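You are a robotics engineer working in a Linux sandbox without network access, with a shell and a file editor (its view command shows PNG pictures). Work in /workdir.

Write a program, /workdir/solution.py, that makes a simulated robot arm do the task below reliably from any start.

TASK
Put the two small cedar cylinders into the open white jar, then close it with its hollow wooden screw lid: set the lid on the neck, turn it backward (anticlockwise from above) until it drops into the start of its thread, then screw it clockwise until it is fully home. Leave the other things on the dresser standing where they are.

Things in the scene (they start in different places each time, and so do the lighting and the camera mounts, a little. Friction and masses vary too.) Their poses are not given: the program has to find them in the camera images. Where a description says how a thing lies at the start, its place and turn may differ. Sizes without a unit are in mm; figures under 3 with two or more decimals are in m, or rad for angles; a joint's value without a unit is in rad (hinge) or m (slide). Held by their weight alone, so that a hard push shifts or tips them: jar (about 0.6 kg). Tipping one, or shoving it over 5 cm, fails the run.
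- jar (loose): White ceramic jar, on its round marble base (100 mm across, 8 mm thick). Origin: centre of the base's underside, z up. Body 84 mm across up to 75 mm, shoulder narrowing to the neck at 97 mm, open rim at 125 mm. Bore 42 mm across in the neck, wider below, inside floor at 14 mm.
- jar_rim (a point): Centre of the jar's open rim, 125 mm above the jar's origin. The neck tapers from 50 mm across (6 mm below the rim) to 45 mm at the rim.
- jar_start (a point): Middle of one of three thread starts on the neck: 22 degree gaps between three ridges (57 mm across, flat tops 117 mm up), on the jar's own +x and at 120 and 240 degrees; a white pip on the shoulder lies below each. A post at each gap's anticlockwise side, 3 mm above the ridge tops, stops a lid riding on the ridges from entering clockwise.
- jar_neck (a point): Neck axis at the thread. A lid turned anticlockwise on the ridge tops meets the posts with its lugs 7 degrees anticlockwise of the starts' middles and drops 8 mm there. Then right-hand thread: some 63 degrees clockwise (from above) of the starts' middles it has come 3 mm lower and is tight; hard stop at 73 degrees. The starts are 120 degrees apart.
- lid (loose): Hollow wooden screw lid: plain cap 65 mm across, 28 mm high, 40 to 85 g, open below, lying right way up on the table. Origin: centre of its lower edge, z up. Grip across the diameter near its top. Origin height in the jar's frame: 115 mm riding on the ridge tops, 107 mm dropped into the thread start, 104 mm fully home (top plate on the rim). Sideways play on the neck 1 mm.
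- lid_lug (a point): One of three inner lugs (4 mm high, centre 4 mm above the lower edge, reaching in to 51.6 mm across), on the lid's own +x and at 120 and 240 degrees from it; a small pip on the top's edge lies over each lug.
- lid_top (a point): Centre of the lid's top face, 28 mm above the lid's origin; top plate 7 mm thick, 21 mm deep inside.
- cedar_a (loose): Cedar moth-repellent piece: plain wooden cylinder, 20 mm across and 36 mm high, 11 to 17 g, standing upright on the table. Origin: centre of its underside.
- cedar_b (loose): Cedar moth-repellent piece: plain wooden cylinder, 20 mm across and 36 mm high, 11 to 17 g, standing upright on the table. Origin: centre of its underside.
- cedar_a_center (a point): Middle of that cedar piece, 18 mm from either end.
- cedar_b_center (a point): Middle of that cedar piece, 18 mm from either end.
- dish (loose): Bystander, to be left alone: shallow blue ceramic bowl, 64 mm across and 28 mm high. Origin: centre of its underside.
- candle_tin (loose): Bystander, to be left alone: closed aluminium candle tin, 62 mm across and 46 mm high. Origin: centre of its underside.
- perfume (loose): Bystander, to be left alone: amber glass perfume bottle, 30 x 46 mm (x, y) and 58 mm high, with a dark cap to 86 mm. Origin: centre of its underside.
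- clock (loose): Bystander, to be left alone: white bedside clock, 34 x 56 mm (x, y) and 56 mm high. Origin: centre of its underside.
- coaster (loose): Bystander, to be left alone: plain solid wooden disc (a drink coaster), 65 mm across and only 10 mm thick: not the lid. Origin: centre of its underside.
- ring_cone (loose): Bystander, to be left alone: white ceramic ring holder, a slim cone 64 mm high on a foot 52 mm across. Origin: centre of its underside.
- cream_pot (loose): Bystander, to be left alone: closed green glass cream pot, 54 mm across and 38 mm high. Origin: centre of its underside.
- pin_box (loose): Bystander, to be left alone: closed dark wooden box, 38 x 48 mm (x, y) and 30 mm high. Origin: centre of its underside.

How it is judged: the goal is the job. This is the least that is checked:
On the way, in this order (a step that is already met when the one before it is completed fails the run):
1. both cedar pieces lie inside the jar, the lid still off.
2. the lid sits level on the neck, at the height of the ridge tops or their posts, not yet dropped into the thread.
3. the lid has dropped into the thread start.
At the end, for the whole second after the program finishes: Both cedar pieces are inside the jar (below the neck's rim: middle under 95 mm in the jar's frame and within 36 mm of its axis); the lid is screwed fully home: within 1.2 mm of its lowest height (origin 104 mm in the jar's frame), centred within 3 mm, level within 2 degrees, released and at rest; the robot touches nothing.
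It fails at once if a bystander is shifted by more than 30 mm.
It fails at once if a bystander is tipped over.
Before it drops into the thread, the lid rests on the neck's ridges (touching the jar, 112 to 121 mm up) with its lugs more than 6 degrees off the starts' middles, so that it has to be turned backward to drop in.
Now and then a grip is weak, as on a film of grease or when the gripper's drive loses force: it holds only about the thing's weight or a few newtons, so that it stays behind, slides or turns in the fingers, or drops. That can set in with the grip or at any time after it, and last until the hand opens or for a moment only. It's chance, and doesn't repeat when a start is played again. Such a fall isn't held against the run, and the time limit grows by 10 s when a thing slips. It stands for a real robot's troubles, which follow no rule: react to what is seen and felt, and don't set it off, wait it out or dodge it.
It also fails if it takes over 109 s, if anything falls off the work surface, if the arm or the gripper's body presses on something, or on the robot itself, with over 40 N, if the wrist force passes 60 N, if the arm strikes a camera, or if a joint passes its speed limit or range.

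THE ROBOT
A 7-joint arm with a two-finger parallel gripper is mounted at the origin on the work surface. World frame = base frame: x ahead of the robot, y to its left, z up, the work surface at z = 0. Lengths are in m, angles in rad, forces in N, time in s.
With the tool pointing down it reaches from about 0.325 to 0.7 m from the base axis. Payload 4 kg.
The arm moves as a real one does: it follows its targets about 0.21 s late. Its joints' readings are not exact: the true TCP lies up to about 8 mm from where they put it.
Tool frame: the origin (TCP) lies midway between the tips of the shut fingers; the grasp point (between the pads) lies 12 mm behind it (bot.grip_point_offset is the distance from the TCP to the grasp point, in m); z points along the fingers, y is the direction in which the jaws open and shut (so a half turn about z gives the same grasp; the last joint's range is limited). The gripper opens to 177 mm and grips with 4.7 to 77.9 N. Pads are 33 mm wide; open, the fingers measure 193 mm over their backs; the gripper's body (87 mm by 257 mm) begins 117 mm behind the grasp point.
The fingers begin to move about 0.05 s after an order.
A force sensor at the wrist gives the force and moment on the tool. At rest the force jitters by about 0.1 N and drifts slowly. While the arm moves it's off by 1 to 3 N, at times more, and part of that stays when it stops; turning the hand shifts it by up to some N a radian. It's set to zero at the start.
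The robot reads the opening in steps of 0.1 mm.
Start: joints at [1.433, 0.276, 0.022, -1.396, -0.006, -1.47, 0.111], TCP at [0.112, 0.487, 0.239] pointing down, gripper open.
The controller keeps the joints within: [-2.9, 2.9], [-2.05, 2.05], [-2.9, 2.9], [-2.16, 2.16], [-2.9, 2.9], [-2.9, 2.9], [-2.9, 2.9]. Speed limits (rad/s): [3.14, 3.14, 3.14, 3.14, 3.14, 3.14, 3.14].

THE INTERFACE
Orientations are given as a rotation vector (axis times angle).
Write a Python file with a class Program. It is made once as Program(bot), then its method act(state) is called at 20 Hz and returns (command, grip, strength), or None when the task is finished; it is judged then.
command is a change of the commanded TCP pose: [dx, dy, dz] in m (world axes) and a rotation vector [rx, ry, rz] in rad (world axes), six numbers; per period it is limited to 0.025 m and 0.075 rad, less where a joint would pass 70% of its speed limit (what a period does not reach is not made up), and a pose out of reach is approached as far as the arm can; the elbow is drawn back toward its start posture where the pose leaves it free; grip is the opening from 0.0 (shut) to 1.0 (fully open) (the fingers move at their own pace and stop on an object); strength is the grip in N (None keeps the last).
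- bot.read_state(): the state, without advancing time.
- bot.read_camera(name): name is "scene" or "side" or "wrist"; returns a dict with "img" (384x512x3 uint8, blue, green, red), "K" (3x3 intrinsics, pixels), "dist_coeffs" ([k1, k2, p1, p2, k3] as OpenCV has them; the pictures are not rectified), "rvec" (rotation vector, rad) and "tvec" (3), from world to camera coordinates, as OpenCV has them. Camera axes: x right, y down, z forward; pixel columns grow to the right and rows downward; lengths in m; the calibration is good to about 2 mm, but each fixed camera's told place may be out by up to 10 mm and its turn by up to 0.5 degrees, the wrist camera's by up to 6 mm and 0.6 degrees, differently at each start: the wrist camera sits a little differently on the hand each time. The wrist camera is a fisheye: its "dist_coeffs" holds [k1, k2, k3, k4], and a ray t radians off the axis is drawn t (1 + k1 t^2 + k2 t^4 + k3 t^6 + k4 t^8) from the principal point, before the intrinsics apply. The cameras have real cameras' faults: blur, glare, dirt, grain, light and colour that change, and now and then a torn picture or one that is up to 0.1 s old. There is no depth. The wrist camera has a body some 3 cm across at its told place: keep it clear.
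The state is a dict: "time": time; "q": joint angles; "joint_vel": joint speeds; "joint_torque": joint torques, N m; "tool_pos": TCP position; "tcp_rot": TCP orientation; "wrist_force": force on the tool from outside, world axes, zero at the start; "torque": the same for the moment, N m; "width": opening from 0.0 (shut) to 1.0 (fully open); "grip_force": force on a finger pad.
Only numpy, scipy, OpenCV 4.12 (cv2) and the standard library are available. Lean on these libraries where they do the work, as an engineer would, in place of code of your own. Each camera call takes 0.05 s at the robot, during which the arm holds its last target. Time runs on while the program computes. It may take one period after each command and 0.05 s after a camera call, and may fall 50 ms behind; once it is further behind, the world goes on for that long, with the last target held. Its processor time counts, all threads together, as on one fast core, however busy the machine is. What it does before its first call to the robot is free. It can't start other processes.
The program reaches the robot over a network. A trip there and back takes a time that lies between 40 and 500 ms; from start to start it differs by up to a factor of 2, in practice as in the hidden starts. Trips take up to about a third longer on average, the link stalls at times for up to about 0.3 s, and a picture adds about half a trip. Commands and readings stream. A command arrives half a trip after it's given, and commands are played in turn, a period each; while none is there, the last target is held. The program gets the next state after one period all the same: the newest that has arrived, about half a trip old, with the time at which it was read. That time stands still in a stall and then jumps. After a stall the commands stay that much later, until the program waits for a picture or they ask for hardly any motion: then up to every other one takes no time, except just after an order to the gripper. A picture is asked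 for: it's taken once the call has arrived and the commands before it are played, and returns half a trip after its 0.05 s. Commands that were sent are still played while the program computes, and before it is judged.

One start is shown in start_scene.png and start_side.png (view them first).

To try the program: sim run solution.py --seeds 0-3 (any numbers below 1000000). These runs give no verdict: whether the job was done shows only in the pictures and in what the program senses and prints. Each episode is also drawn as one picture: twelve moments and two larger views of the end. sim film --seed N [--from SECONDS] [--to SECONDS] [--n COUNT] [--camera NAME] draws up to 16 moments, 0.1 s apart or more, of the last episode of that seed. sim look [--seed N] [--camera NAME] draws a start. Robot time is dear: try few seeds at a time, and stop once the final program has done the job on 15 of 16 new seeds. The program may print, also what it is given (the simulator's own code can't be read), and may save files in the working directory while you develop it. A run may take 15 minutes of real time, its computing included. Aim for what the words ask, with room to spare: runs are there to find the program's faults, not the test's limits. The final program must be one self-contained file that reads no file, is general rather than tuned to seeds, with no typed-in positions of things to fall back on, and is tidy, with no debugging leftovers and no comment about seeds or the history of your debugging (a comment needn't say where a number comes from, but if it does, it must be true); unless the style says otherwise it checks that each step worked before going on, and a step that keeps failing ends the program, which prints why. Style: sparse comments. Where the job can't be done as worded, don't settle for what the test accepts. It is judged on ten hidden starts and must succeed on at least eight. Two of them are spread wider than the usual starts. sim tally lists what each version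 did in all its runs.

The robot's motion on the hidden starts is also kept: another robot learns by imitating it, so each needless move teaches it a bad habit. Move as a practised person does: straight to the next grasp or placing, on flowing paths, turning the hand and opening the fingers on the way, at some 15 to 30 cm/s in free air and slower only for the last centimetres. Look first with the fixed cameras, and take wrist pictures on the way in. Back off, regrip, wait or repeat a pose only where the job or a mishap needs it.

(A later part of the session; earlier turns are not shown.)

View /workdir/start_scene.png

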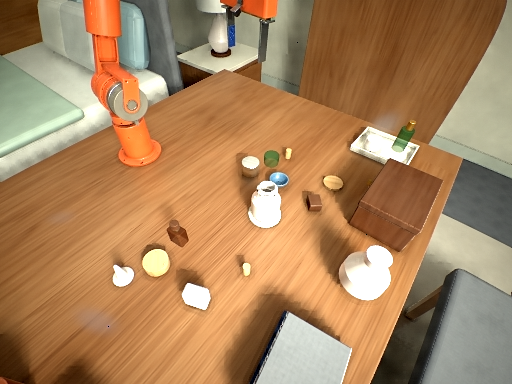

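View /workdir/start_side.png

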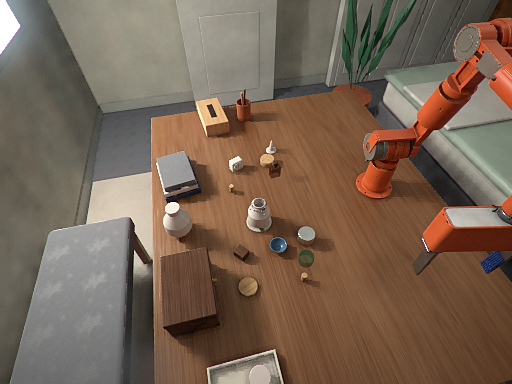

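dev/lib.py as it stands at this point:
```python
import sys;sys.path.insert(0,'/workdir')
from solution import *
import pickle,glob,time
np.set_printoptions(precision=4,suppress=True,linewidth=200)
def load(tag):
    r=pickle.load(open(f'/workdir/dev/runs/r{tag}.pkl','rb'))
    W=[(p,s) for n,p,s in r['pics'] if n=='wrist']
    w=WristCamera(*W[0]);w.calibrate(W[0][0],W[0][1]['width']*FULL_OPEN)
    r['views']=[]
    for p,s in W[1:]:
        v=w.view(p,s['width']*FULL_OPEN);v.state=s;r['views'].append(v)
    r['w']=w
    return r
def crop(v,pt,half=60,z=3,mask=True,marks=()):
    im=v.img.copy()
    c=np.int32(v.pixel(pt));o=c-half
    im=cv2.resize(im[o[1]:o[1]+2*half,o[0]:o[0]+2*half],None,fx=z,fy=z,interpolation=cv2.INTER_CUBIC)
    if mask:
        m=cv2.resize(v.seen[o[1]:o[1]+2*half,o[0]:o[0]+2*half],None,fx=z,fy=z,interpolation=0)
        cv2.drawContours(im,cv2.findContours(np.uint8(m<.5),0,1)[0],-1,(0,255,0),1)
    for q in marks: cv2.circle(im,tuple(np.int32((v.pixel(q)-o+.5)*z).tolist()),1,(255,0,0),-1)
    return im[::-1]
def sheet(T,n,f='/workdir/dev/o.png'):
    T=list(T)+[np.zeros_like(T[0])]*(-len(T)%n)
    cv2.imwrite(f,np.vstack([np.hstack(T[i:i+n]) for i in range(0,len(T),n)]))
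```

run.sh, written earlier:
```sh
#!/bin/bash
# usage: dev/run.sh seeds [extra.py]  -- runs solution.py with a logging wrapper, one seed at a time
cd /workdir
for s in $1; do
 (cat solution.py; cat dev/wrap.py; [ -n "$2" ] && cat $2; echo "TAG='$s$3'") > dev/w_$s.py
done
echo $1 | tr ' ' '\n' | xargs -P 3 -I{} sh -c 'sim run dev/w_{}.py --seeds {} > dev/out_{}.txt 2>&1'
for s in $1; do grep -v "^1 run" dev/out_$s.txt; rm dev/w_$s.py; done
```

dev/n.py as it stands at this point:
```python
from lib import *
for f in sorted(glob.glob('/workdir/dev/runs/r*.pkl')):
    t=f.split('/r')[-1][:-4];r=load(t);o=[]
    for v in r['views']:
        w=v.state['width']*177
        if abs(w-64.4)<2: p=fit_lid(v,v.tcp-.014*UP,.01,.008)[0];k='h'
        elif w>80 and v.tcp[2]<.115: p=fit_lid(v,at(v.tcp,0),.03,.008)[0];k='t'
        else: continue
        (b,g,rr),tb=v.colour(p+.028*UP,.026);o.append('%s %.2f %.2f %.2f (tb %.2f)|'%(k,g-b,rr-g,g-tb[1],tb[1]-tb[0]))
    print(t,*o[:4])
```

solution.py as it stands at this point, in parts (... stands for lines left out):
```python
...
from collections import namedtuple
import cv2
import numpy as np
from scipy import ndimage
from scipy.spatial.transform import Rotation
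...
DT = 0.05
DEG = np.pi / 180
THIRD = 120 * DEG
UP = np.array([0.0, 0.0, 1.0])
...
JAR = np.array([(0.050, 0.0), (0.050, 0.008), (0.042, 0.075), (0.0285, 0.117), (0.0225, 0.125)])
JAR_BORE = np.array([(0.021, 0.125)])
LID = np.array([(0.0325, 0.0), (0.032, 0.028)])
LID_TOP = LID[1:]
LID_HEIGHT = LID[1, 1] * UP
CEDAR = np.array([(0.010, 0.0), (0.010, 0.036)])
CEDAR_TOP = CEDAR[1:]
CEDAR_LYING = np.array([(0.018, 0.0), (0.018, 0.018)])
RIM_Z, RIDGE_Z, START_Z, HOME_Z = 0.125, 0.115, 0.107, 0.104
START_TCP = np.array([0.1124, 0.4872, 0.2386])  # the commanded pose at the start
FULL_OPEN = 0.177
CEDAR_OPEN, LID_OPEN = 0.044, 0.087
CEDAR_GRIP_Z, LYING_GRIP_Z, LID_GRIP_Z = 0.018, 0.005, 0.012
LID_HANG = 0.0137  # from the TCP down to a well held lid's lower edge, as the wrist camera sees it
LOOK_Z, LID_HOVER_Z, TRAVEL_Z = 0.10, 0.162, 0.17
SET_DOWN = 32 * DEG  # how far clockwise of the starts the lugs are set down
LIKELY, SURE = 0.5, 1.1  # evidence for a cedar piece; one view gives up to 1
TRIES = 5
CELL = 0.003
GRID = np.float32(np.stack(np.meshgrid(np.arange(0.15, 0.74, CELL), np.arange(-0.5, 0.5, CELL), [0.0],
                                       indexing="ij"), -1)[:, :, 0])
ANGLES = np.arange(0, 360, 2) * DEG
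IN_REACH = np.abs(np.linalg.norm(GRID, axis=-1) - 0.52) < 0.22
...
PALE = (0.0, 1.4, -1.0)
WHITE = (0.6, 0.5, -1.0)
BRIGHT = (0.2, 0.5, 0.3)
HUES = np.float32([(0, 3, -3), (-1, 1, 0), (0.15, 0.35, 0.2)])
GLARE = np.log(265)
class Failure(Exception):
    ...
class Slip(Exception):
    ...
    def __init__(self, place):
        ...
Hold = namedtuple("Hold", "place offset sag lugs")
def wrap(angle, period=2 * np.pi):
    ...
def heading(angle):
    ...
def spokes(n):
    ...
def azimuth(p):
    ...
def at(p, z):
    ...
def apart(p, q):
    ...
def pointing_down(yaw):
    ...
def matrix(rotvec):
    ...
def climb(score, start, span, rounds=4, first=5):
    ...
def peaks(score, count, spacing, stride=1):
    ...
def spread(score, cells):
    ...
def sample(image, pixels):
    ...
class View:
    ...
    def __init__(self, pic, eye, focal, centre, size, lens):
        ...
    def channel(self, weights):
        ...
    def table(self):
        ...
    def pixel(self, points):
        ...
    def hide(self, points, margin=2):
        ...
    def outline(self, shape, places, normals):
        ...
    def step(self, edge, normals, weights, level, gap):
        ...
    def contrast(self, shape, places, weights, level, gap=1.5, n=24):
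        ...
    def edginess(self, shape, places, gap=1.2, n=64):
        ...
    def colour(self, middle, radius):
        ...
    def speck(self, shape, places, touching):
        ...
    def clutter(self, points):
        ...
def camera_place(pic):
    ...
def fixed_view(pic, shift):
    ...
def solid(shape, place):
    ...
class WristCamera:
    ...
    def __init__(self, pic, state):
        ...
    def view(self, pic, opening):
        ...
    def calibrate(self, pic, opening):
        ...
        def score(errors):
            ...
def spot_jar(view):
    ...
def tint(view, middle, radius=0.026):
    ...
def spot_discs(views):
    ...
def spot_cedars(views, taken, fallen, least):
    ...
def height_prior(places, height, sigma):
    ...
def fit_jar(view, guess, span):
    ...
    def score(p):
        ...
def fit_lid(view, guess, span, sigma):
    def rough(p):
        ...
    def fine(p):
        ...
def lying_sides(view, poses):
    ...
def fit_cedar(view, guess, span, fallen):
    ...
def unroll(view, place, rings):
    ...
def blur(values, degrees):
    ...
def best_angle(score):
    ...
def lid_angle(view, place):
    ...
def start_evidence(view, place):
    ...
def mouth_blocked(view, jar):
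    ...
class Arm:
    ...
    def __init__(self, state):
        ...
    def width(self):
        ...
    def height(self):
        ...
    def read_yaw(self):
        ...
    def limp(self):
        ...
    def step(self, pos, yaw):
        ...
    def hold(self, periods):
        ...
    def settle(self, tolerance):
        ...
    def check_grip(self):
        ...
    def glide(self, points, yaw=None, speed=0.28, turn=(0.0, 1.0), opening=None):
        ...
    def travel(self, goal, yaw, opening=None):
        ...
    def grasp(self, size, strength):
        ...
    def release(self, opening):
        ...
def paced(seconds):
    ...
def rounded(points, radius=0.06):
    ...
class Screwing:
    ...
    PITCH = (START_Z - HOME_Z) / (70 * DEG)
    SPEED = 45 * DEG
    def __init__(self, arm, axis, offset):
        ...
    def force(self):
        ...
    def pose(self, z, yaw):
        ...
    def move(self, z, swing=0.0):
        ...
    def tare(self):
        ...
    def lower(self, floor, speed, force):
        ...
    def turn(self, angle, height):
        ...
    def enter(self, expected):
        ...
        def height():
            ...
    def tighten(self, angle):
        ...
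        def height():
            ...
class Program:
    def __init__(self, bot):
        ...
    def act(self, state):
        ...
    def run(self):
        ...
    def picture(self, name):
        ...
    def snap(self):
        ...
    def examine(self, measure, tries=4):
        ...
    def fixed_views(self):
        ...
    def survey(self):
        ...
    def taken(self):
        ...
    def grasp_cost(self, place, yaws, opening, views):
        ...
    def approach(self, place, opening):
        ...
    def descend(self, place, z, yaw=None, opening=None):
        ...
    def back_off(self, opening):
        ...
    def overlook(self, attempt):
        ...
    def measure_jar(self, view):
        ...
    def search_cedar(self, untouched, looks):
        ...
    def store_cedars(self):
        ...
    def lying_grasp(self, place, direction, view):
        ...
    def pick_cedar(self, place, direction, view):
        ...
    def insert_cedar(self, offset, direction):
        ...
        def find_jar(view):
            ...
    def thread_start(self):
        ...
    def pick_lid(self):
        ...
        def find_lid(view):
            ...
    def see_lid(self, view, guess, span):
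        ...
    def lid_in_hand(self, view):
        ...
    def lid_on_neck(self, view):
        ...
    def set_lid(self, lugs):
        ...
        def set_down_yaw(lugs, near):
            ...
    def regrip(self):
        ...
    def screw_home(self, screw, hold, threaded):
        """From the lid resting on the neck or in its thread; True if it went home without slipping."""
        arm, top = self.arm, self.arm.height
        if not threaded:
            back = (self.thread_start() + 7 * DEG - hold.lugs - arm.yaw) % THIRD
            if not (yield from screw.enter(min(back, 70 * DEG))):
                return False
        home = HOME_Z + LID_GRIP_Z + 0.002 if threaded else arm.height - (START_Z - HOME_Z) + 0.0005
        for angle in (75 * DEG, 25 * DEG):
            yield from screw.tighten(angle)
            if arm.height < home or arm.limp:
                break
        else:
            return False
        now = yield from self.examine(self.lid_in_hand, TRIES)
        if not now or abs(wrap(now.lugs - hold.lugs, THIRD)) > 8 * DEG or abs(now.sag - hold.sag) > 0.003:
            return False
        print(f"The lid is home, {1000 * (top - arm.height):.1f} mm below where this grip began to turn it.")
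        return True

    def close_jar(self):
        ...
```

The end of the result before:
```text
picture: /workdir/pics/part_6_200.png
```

```bash
cd /workdir && cp pics/part_6_200.png dev/p200.png; dev/run.sh "200" | grep -v "fit_cedar None"
```

View /workdir/pics/part_6_200.png

```text
seed 200: ran (33.94 s, 0.34 s of it while the program computed)
 peaks : {'wrist_N': 15.01, 'joint_speed': 0.27}
 printed:
 3.3 fit_cedar (([474. , 322.4, 0. ]), ([-3. , -8.6]), None)
 4.7 grasp (True, 19.5, 15.0)
 7.0 fit_jar (([448.3, -0.5, 0.2]), 0.84)
 8.4 fit_jar (([448.8, -2.1, -2. ]), 0.74)
 10.5 fit_cedar (([ 422. , -121.3, 0. ]), ([ 5. , -2.2]), None)
 11.8 grasp (True, 19.5, 15.0)
 A cedar piece slipped from the fingers.
 13.2 fit_cedar (([ 421.4, -121.2, 0. ]), ([-1.4, -0.2]), None)
 14.5 grasp (True, 19.5, 15.0)
 16.2 fit_jar (([449.2, -1. , -0.2]), 0.87)
 17.6 fit_jar (([449.3, -0.8, 0.5]), 0.8)
 19.7 fit_lid (([488.6, 238.8, 0. ]), 0.96, ([ -7.1, 2.9, 106.1]))
 19.7 fit_lid (([488.5, 238.7, -0.2]), 0.96, ([ -7.2, 3. , 106.3]))
 19.7 lid_angle (-40, 1.69)
 21.1 grasp (True, 64.2, 20.0)
 21.1 pick_lid ('start', ([4. , 2.78]))
 23.2 fit_lid (([448.6, 3.2, 147.3]), 0.75, ([-0.5, -1. , 15.6]))
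 23.2 lid_angle (-42, 1.45)
 25.6 lower (True, 128.4)
 25.8 lower (True, 128.2)
 28.4 lower (False, 121.1)
 28.6 lower (True, 120.5)
 28.6 enter (True, 39, 120.5)
 31.1 tighten 117.2
 31.4 fit_lid (([449.1, 0.7, 102. ]), 0.62, ([-0. , -0.7, 15.1]))
 31.4 lid_angle (-34, 0.77)
 The lid is home, 11.1 mm below where this grip began to turn it.
 31.4 screw_home True
seed 200 drawn, picture: /workdir/pics/film_65_200.png
```

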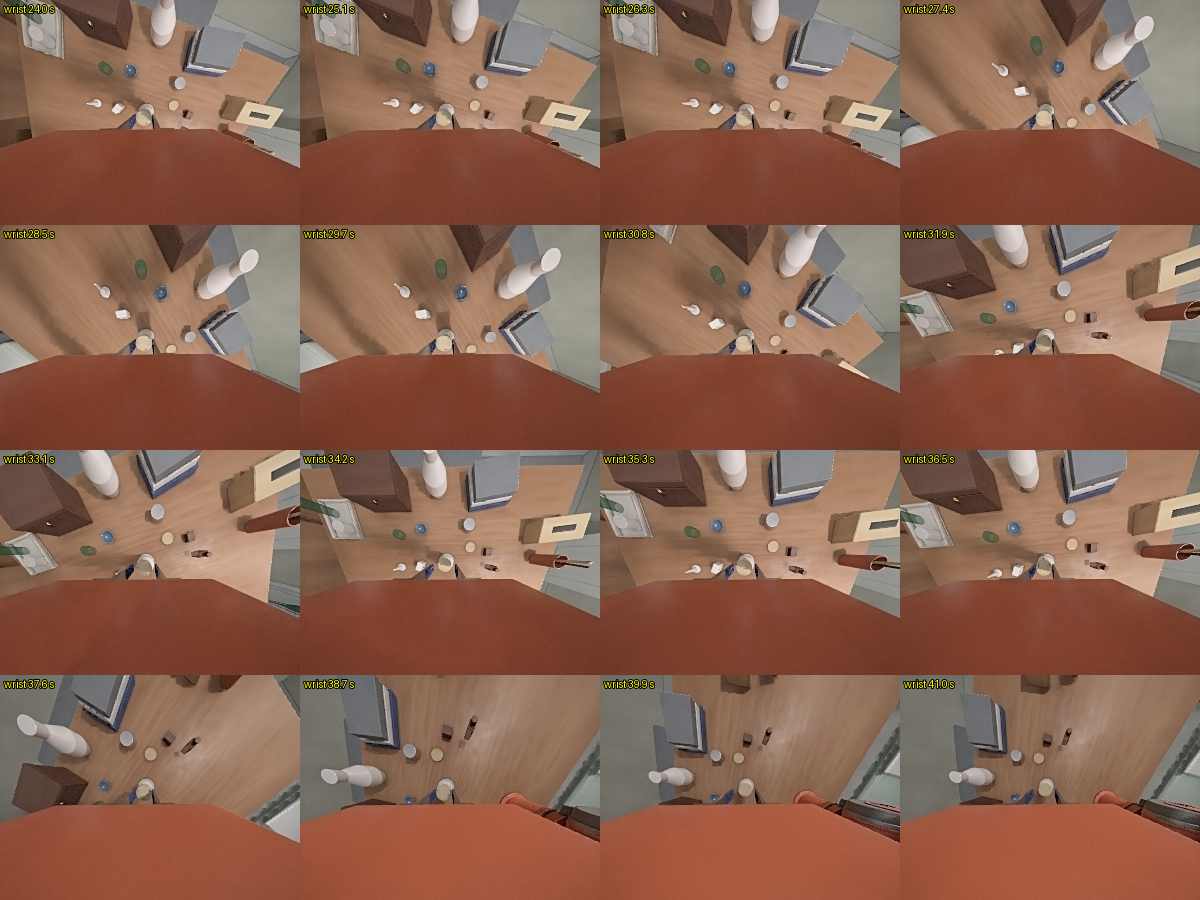

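```bash
cd /workdir/dev && python - <<'E'
from lib import *
for f in sorted(glob.glob('runs/r*.pkl')):
    S=pickle.load(open(f,'rb'))['st']; out=[]
    i=1
    while i<len(S):
        s=S[i]
        if s['grip']==0 and s['grip_force']>5 and S[i-1]['grip_force']<=5 and s['width']>.05:
            j=i
            while j<len(S)-1 and S[j]['grip']==0: j+=1
            seg=S[i:j+2]; g=np.array([x['grip_force'] for x in seg]); 
            k=np.nonzero(g<5)[0]
            fz=max(x['wrist_force'][2]-S[i-3]['wrist_force'][2] for x in S[i:i+8])
            out.append('%d:fz%.0f%s'%(s['width']*177,fz,'' if not len(k) else ' LIMP@%.2f(%.1f)'%(seg[k[0]]['time']-s['time'],S[i+k[0]+2]['grip_force'])))
            i=j+3
        i+=1
    print(f[6:-4],' | '.join(out))
E
for f in out_*.txt; do echo "$f $(grep lid_angle $f | sed 's/.*lid_angle//' | tr '\n' ' ')"; done
cat > t11.py <<'E'
from lib import *
r=load('200');T=[]
for v in r['views'][-3:]:
    p,f=fit_lid(v,v.tcp-.014*UP if v.state['width']<.4 else at(v.tcp,0),.01 if v.state['width']<.4 else .03,.008)
    a,_=lid_angle(v,p)
    T.append(crop(v,p+LID_HEIGHT,55,5,marks=[p+LID_HEIGHT+.027*heading(a+k*THIRD) for k in range(3)]+list(p+LID_HEIGHT+.032*spokes(24))))
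sheet(T,3)
for s in r['st'][::2]:
    if 28.5<s['time']<31.6: print(round(s['time'],1),round(s['yaw']/DEG),s['wrist_force'].round(1),s['torque'].round(3),round(s['grip_force'],1),round(s['tool_pos'][2]*1e3,1))
E
python t11.py
```

View /workdir/dev/o.png

```text
0 19:fz18 | 19:fz10 | 64:fz23
100 19:fz17 | 19:fz16 | 64:fz8
101 19:fz14 | 19:fz14 | 64:fz16
102 19:fz13 | 19:fz16 | 64:fz7 LIMP@0.29(4.8) | 64:fz9
103a 19:fz12 LIMP@1.35(0.0) | 19:fz3 LIMP@0.25(0.5) | 19:fz3 | 35:fz10 | 64:fz6
104b 19:fz15 | 19:fz3 | 64:fz7 LIMP@1.15(0.0) | 64:fz5
105c 19:fz13 | 19:fz15 | 64:fz8 LIMP@2.70(0.0) | 63:fz15 | 60:fz-0
106d 19:fz11 | 19:fz6 | 64:fz7 LIMP@13.92(0.0) | 64:fz-1 | 64:fz-1
107e 19:fz10 LIMP@0.21(1.2) | 19:fz7 | 19:fz9 | 64:fz6 LIMP@10.06(0.0) | 64:fz2
108a 19:fz11 LIMP@1.31(0.0) | 19:fz7 | 36:fz4 | 64:fz7
109b 19:fz16 | 19:fz9 LIMP@0.19(0.7) | 19:fz7 | 64:fz18 LIMP@1.36(0.0) | 64:fz15
110h 19:fz6 | 19:fz15 | 64:fz5 LIMP@0.61(0.0) | 64:fz4
111g 19:fz12 LIMP@2.67(0.0) | 19:fz6 | 64:fz16 LIMP@4.47(3.8)
112f 19:fz13 | 19:fz13 | 64:fz5 LIMP@1.03(20.0) | 64:fz3 LIMP@6.93(0.0) | 64:fz1
113a 19:fz14 LIMP@1.24(0.0) | 19:fz14 | 19:fz7 | 64:fz6
114i 19:fz17 LIMP@0.71(0.0) | 19:fz14 | 35:fz7 | 64:fz18
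115x 19:fz18 | 19:fz7 | 64:fz10
116y 19:fz14 | 19:fz6 | 64:fz7
117i 19:fz12 | 19:fz10 | 64:fz8
118a 19:fz8 LIMP@0.21(1.0) | 19:fz3 LIMP@0.20(1.0) | 19:fz5 LIMP@1.15(0.0) | 19:fz12 LIMP@0.26(2.5) | 19:fz6 | 19:fz14 | 64:fz10
119i 19:fz14 LIMP@0.70(0.0) | 19:fz7 | 19:fz7 | 64:fz7
14 19:fz16 | 19:fz5 | 64:fz7
15 64:fz7
17 19:fz15 | 19:fz15 | 64:fz17
200 19:fz15 | 19:fz15 LIMP@0.25(0.7) | 19:fz13 | 64:fz11
5 19:fz9 LIMP@0.24(0.4) | 19:fz11 | 19:fz9 | 64:fz4 | 64:fz0
out_0.txt  (-14, 0.71)  (-14, 1.29)  (-17, 1.49) 
out_100.txt  (-35, 0.83)  (-34, 0.82)  (-33, 0.81) 
out_101.txt  (33, 0.82)  (35, 0.64)  (31, 1.26) 
out_102.txt  (-15, 0.78)  (-3, 0.69)  (0, 0.68)  (-1, 1.29) 
out_103a.txt  (-10, 1.25)  (-9, 1.03)  (-6, 1.09) 
out_104b.txt  (-9, 0.73)  (5, 0.71)  (-7, 0.67)  (-7, 0.7)  (-9, 0.34)  (-7, 0.91)  (-32, 0.83)  (-36, 0.25)  (-30, 0.37) 
out_105c.txt  (-25, 1.19)  (-19, 0.94)  (10, 0.68)  (-52, 0.03)  (2, 0.67)  (4, 0.85)  (16, 0.87)  (14, 0.43)  (-6, 0.65)  (28, 0.16)  (12, 0.07)  (28, 0.16)  (24, 0.06) 
out_106d.txt  (19, 0.83)  (23, 1.44)  (21, 1.06)  (46, 1.22)  (-11, 1.35)  (30, 1.36)  (33, 0.69) 
out_107e.txt  (47, 0.94)  (43, 0.78)  (-49, 0.73)  (32, 0.54)  (30, 1.09) 
out_108a.txt  (-13, 1.38)  (-12, 1.56)  (-12, 0.87) 
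out_109b.txt  (-35, 1.11)  (42, 0.92)  (44, 0.57)  (40, 0.43) 
out_110h.txt  (-1, 0.25)  (-2, 0.46)  (1, 0.26)  (-1, 0.21) 
out_111g.txt  (33, 0.79)  (30, 0.92)  (34, 1.0) 
out_112f.txt  (-54, 0.98)  (-54, 0.93)  (21, 1.36)  (27, 1.11)  (-51, 0.71)  (19, 1.31)  (25, 0.99)  (23, 1.05) 
out_113a.txt  (52, 1.11)  (52, 0.15)  (50, 0.86) 
out_114i.txt  (-3, 1.02)  (-3, 1.38)  (-6, 1.07) 
out_115x.txt  (54, 0.49)  (58, 0.35)  (57, 0.87) 
out_116y.txt  (-59, 1.1)  (56, 0.83)  (57, 0.97) 
out_117i.txt  (24, 0.9)  (20, 0.49)  (24, 0.76) 
out_118a.txt  (22, 0.94)  (22, 0.36)  (20, 1.23) 
out_119i.txt  (56, 0.52)  (50, 0.5)  (54, 0.9) 
out_14.txt  (48, 1.37)  (46, 1.67)  (47, 1.02) 
out_15.txt 
out_17.txt  (19, 0.44)  (19, 1.07)  (22, 1.39) 
out_200.txt  (-40, 1.69)  (-42, 1.45)  (-34, 0.77) 
out_5.txt  (26, 1.41)  (26, 1.14)  (17, 1.28)  (15, 1.25)  (15, 1.46) 
28.5 53 [ 1.3 -0.7  0.1] [-0.208 -0.419 -0.007] 20.0 120.6
28.6 52 [ 1.6 -0.7  0.9] [-0.222 -0.473 -0.002] 20.0 120.5
28.8 51 [ 1.6 -0.8  1.6] [-0.218 -0.5   -0.01 ] 20.0 120.4
28.9 47 [ 2.1 -0.8  2.4] [-0.228 -0.646 -0.01 ] 20.0 120.4
28.9 43 [ 1.6 -0.6  3.9] [-0.209 -0.546 -0.008] 20.0 120.2
29.1 39 [ 2.5 -0.6  4.5] [-0.231 -0.725  0.003] 20.0 120.2
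29.1 34 [ 1.9 -0.1  5.5] [-0.174 -0.578  0.057] 20.0 120.1
29.2 30 [1.7 0.1 5.2] [-0.134 -0.588  0.063] 20.0 120.1
29.4 25 [ 1.9 -0.1  5.5] [-0.072 -0.508  0.076] 20.0 120.1
29.4 21 [1.3 0.4 5.9] [-0.058 -0.442  0.076] 20.0 120.0
29.6 16 [ 1.7 -0.4  6.5] [-0.088 -0.495  0.095] 20.0 119.9
29.6 12 [0.9 0.4 6.7] [-0.057 -0.435  0.049] 20.0 119.8
29.8 8 [1.6 0.3 5.3] [-0.091 -0.47   0.064] 20.0 119.5
29.8 3 [1.5 0.3 4.7] [-0.057 -0.491  0.057] 20.0 119.3
29.9 -1 [ 1.6 -0.3  4.2] [-0.082 -0.47   0.04 ] 20.0 119.1
30.1 -6 [2.  0.3 4.4] [-0.077 -0.476  0.032] 20.0 118.8
30.1 -10 [2.4 0.7 4.1] [-0.022 -0.485  0.053] 20.0 118.6
30.2 -14 [ 1.4 -0.4  4.3] [-0.003 -0.442  0.044] 20.0 118.3
30.4 -18 [1.4 0.2 4.7] [ 0.009 -0.437  0.042] 20.0 118.0
30.4 -21 [ 1.3 -0.2  4. ] [ 0.068 -0.423  0.04 ] 20.0 117.8
30.6 -22 [ 2.3 -0.4  4.2] [ 0.075 -0.411  0.047] 20.0 117.5
30.6 -22 [ 1.9 -0.5  4.9] [-0.027 -0.408  0.037] 20.0 117.4
30.8 -22 [0.7 0.4 6.4] [-0.023 -0.32   0.035] 20.0 117.3
30.9 -22 [1.2 0.5 7.5] [-0.053 -0.237  0.045] 20.0 117.2
30.9 -22 [0.8 0.1 8.4] [-0.065 -0.18   0.048] 20.0 117.2
31.1 -22 [0.7 0.1 8.6] [-0.078 -0.171  0.062] 20.0 117.2
31.5 -22 [ 0.2  0.2 12.8] [-0.149  0.01   0.083] 20.0 117.1
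```

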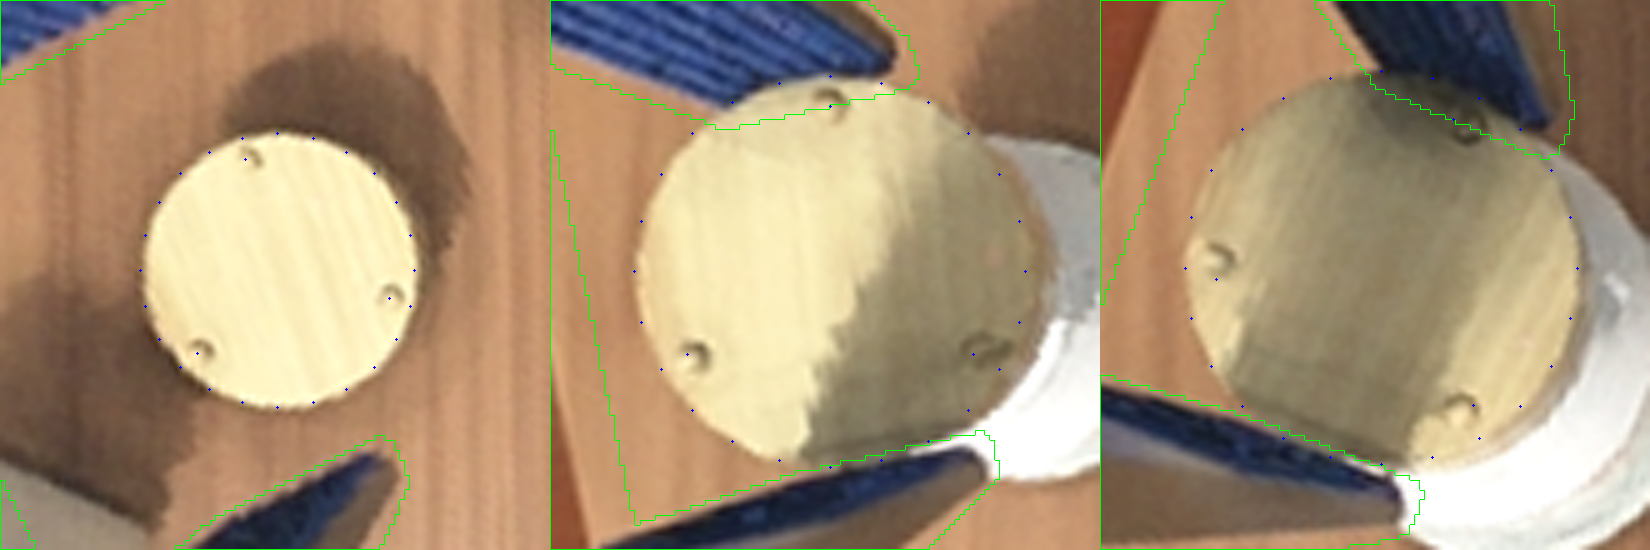

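```bash
cd /workdir && sed -i 's/THIRD)) > 8 \* DEG or abs(now.sag/THIRD)) > 11 * DEG or abs(now.sag/' solution.py && grep -n "11 \* DEG" solution.py && awk 'length>120{print FILENAME": "FNR}' solution.py; md5sum solution.py; sim run solution.py --seeds 204-207 | grep -v "^$"
```

```text
1014:        if not now or abs(wrap(now.lugs - hold.lugs, THIRD)) > 11 * DEG or abs(now.sag - hold.sag) > 0.003:
694b4f08c166cb4d8353c2c042d3a58e  solution.py
seed 204: ran (34.26 s, 0.59 s of it while the program computed)
  peaks (forces smoothed over 0.04 s; joint_speed as a share of its limit): {'wrist_N': 12.77, 'joint_speed': 0.32}
  printed:
    The lid is home, 11.0 mm below where this grip began to turn it.
seed 205: ran (30.26 s, 0.66 s of it while the program computed)
  peaks (forces smoothed over 0.04 s; joint_speed as a share of its limit): {'wrist_N': 17.1, 'joint_speed': 0.3}
  printed:
    The lid is home, 11.3 mm below where this grip began to turn it.
seed 206: ran (38.0 s, 0.5 s of it while the program computed)
  peaks (forces smoothed over 0.04 s; joint_speed as a share of its limit): {'wrist_N': 12.17, 'joint_speed': 0.35}
  printed:
    A cedar piece slipped from the fingers.
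    The lid is home, 11.3 mm below where this grip began to turn it.
seed 207: ran (33.12 s, 0.43 s of it while the program computed)
  peaks (forces smoothed over 0.04 s; joint_speed as a share of its limit): {'wrist_N': 12.31, 'joint_speed': 0.41}
  printed:
    The lid is home, 11.0 mm below where this grip began to turn it.
seed 204 drawn, picture: /workdir/pics/film_69_204.png
seed 205 drawn, picture: /workdir/pics/film_69_205.png
seed 206 drawn, picture: /workdir/pics/film_69_206.png
seed 207 drawn, picture: /workdir/pics/film_69_207.png
4 run
```

```bash
cd /workdir && cat > dev/ends.py <<'E'
import sys,glob,cv2,numpy as np
R=[]
for s in sys.argv[1:]:
    f=max(glob.glob(f'/workdir/pics/film_*_{s}.png'),key=lambda f:int(f.split('_')[-2]))
    im=cv2.imread(f)
    z=lambda a:cv2.resize(a,None,fx=450/a.shape[0],fy=450/a.shape[0],interpolation=cv2.INTER_CUBIC)
    R.append(np.hstack([z(im[60:200,70:250]),z(im[510:650,970:1150]),im[675:1125,700:1050],im[675:1125,130:470]]))
cv2.imwrite('/workdir/dev/o.png',np.vstack(R))
E
python dev/ends.py 204 205 206 207; sim run solution.py --seeds 208-211
```

View /workdir/dev/o.png

```text
seed 208: ran (31.34 s, 0.29 s of it while the program computed)
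  peaks (forces smoothed over 0.04 s; joint_speed as a share of its limit): {'wrist_N': 20.43, 'joint_speed': 0.31}
  printed:
    The lid is home, 11.4 mm below where this grip began to turn it.
seed 209: ran (35.6 s, 0.54 s of it while the program computed)
  peaks (forces smoothed over 0.04 s; joint_speed as a share of its limit): {'wrist_N': 17.62, 'joint_speed': 0.47}
  printed:
    The lid slipped from the fingers.
    The lid is home, 11.0 mm below where this grip began to turn it.
seed 210: ran (34.91 s, 0.32 s of it while the program computed)
  peaks (forces smoothed over 0.04 s; joint_speed as a share of its limit): {'wrist_N': 14.36, 'joint_speed': 0.27}
  printed:
    The lid is home, 11.0 mm below where this grip began to turn it.
seed 211: ran (32.03 s, 0.47 s of it while the program computed)
  peaks (forces smoothed over 0.04 s; joint_speed as a share of its limit): {'wrist_N': 17.88, 'joint_speed': 0.3}
  printed:
    The lid is home, 13.0 mm below where this grip began to turn it.
seed 208 drawn, picture: /workdir/pics/film_73_208.png
seed 209 drawn, picture: /workdir/pics/film_73_209.png
seed 210 drawn, picture: /workdir/pics/film_73_210.png
seed 211 drawn, picture: /workdir/pics/film_73_211.png
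4 run
```

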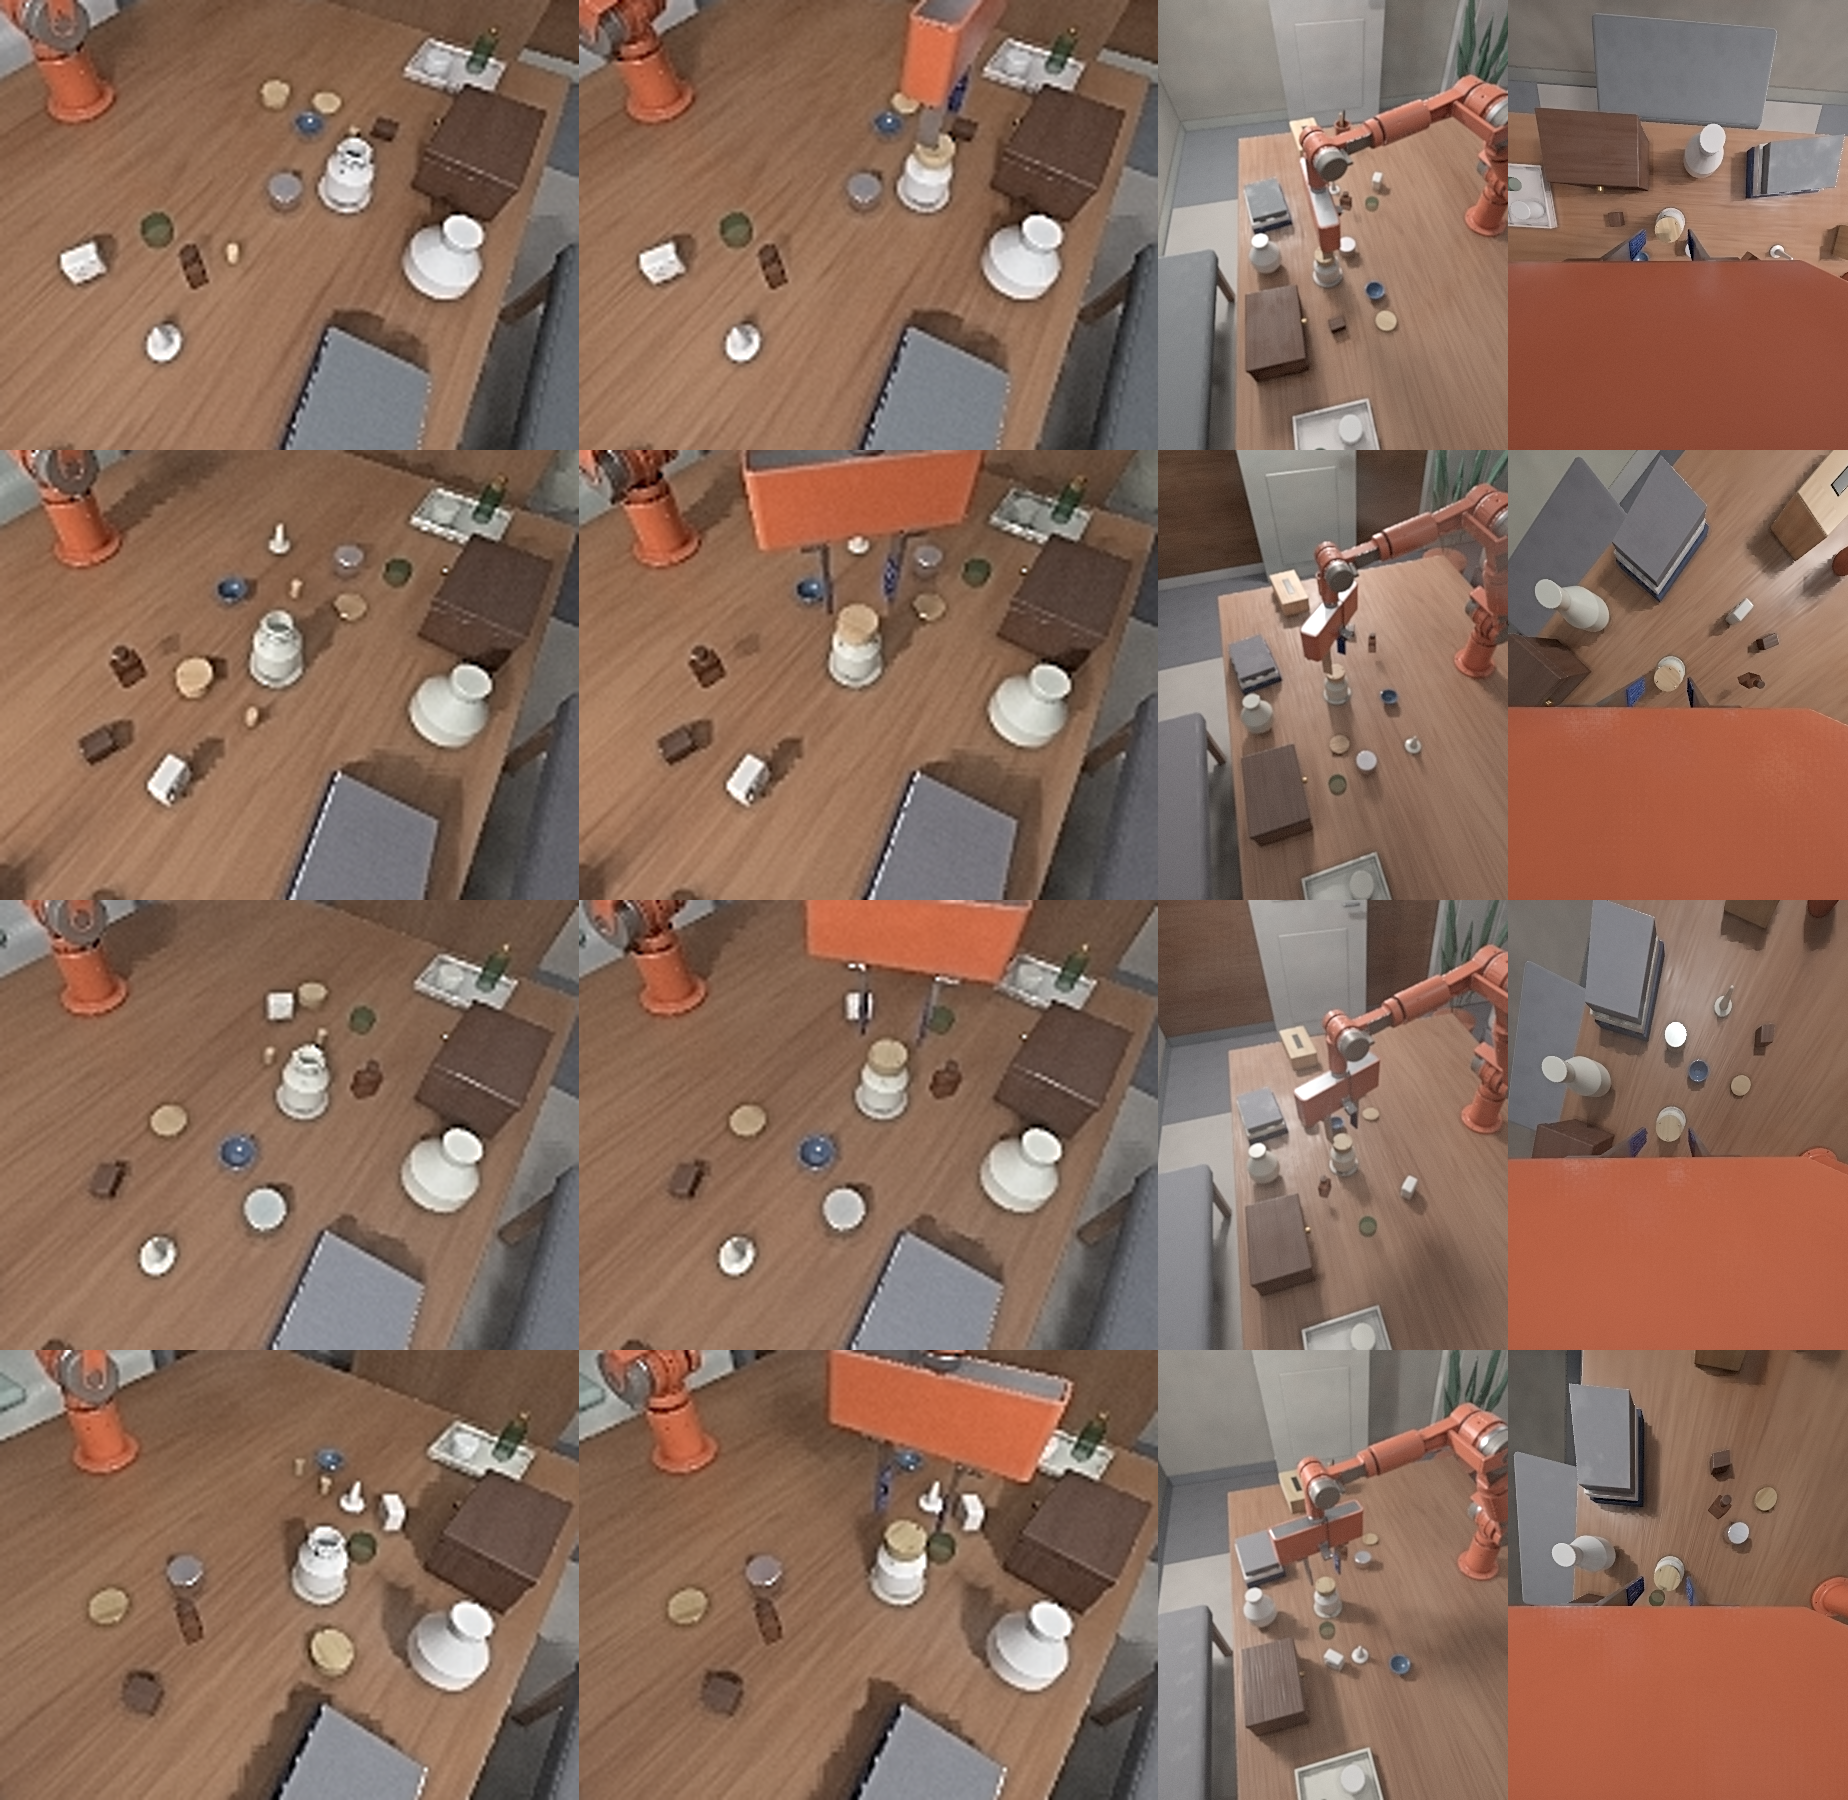

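```bash
cd /workdir && python dev/ends.py 208 209 210 211; sim run solution.py --seeds 212-215
```

View /workdir/dev/o.png

```text
seed 212: ran (43.53 s, 0.9 s of it while the program computed)
  peaks (forces smoothed over 0.04 s; joint_speed as a share of its limit): {'wrist_N': 12.65, 'joint_speed': 0.34}
  printed:
    Taking a new grip of the lid.
    The lid is home, 0.1 mm below where this grip began to turn it.
seed 213: ran (37.06 s, 0.5 s of it while the program computed)
  peaks (forces smoothed over 0.04 s; joint_speed as a share of its limit): {'wrist_N': 12.18, 'joint_speed': 0.34}
  printed:
    Taking a new grip of the lid.
    The lid is home, 14.4 mm below where this grip began to turn it.
seed 214: ran (35.4 s, 0.42 s of it while the program computed)
  peaks (forces smoothed over 0.04 s; joint_speed as a share of its limit): {'wrist_N': 17.82, 'joint_speed': 0.25}
  printed:
    The lid is home, 11.3 mm below where this grip began to turn it.
seed 215: ran (31.76 s, 0.47 s of it while the program computed)
  peaks (forces smoothed over 0.04 s; joint_speed as a share of its limit): {'wrist_N': 15.4, 'joint_speed': 0.35}
  printed:
    The lid is home, 10.9 mm below where this grip began to turn it.
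seed 212 drawn, picture: /workdir/pics/film_77_212.png
seed 213 drawn, picture: /workdir/pics/film_77_213.png
seed 214 drawn, picture: /workdir/pics/film_77_214.png
seed 215 drawn, picture: /workdir/pics/film_77_215.png
4 run
```

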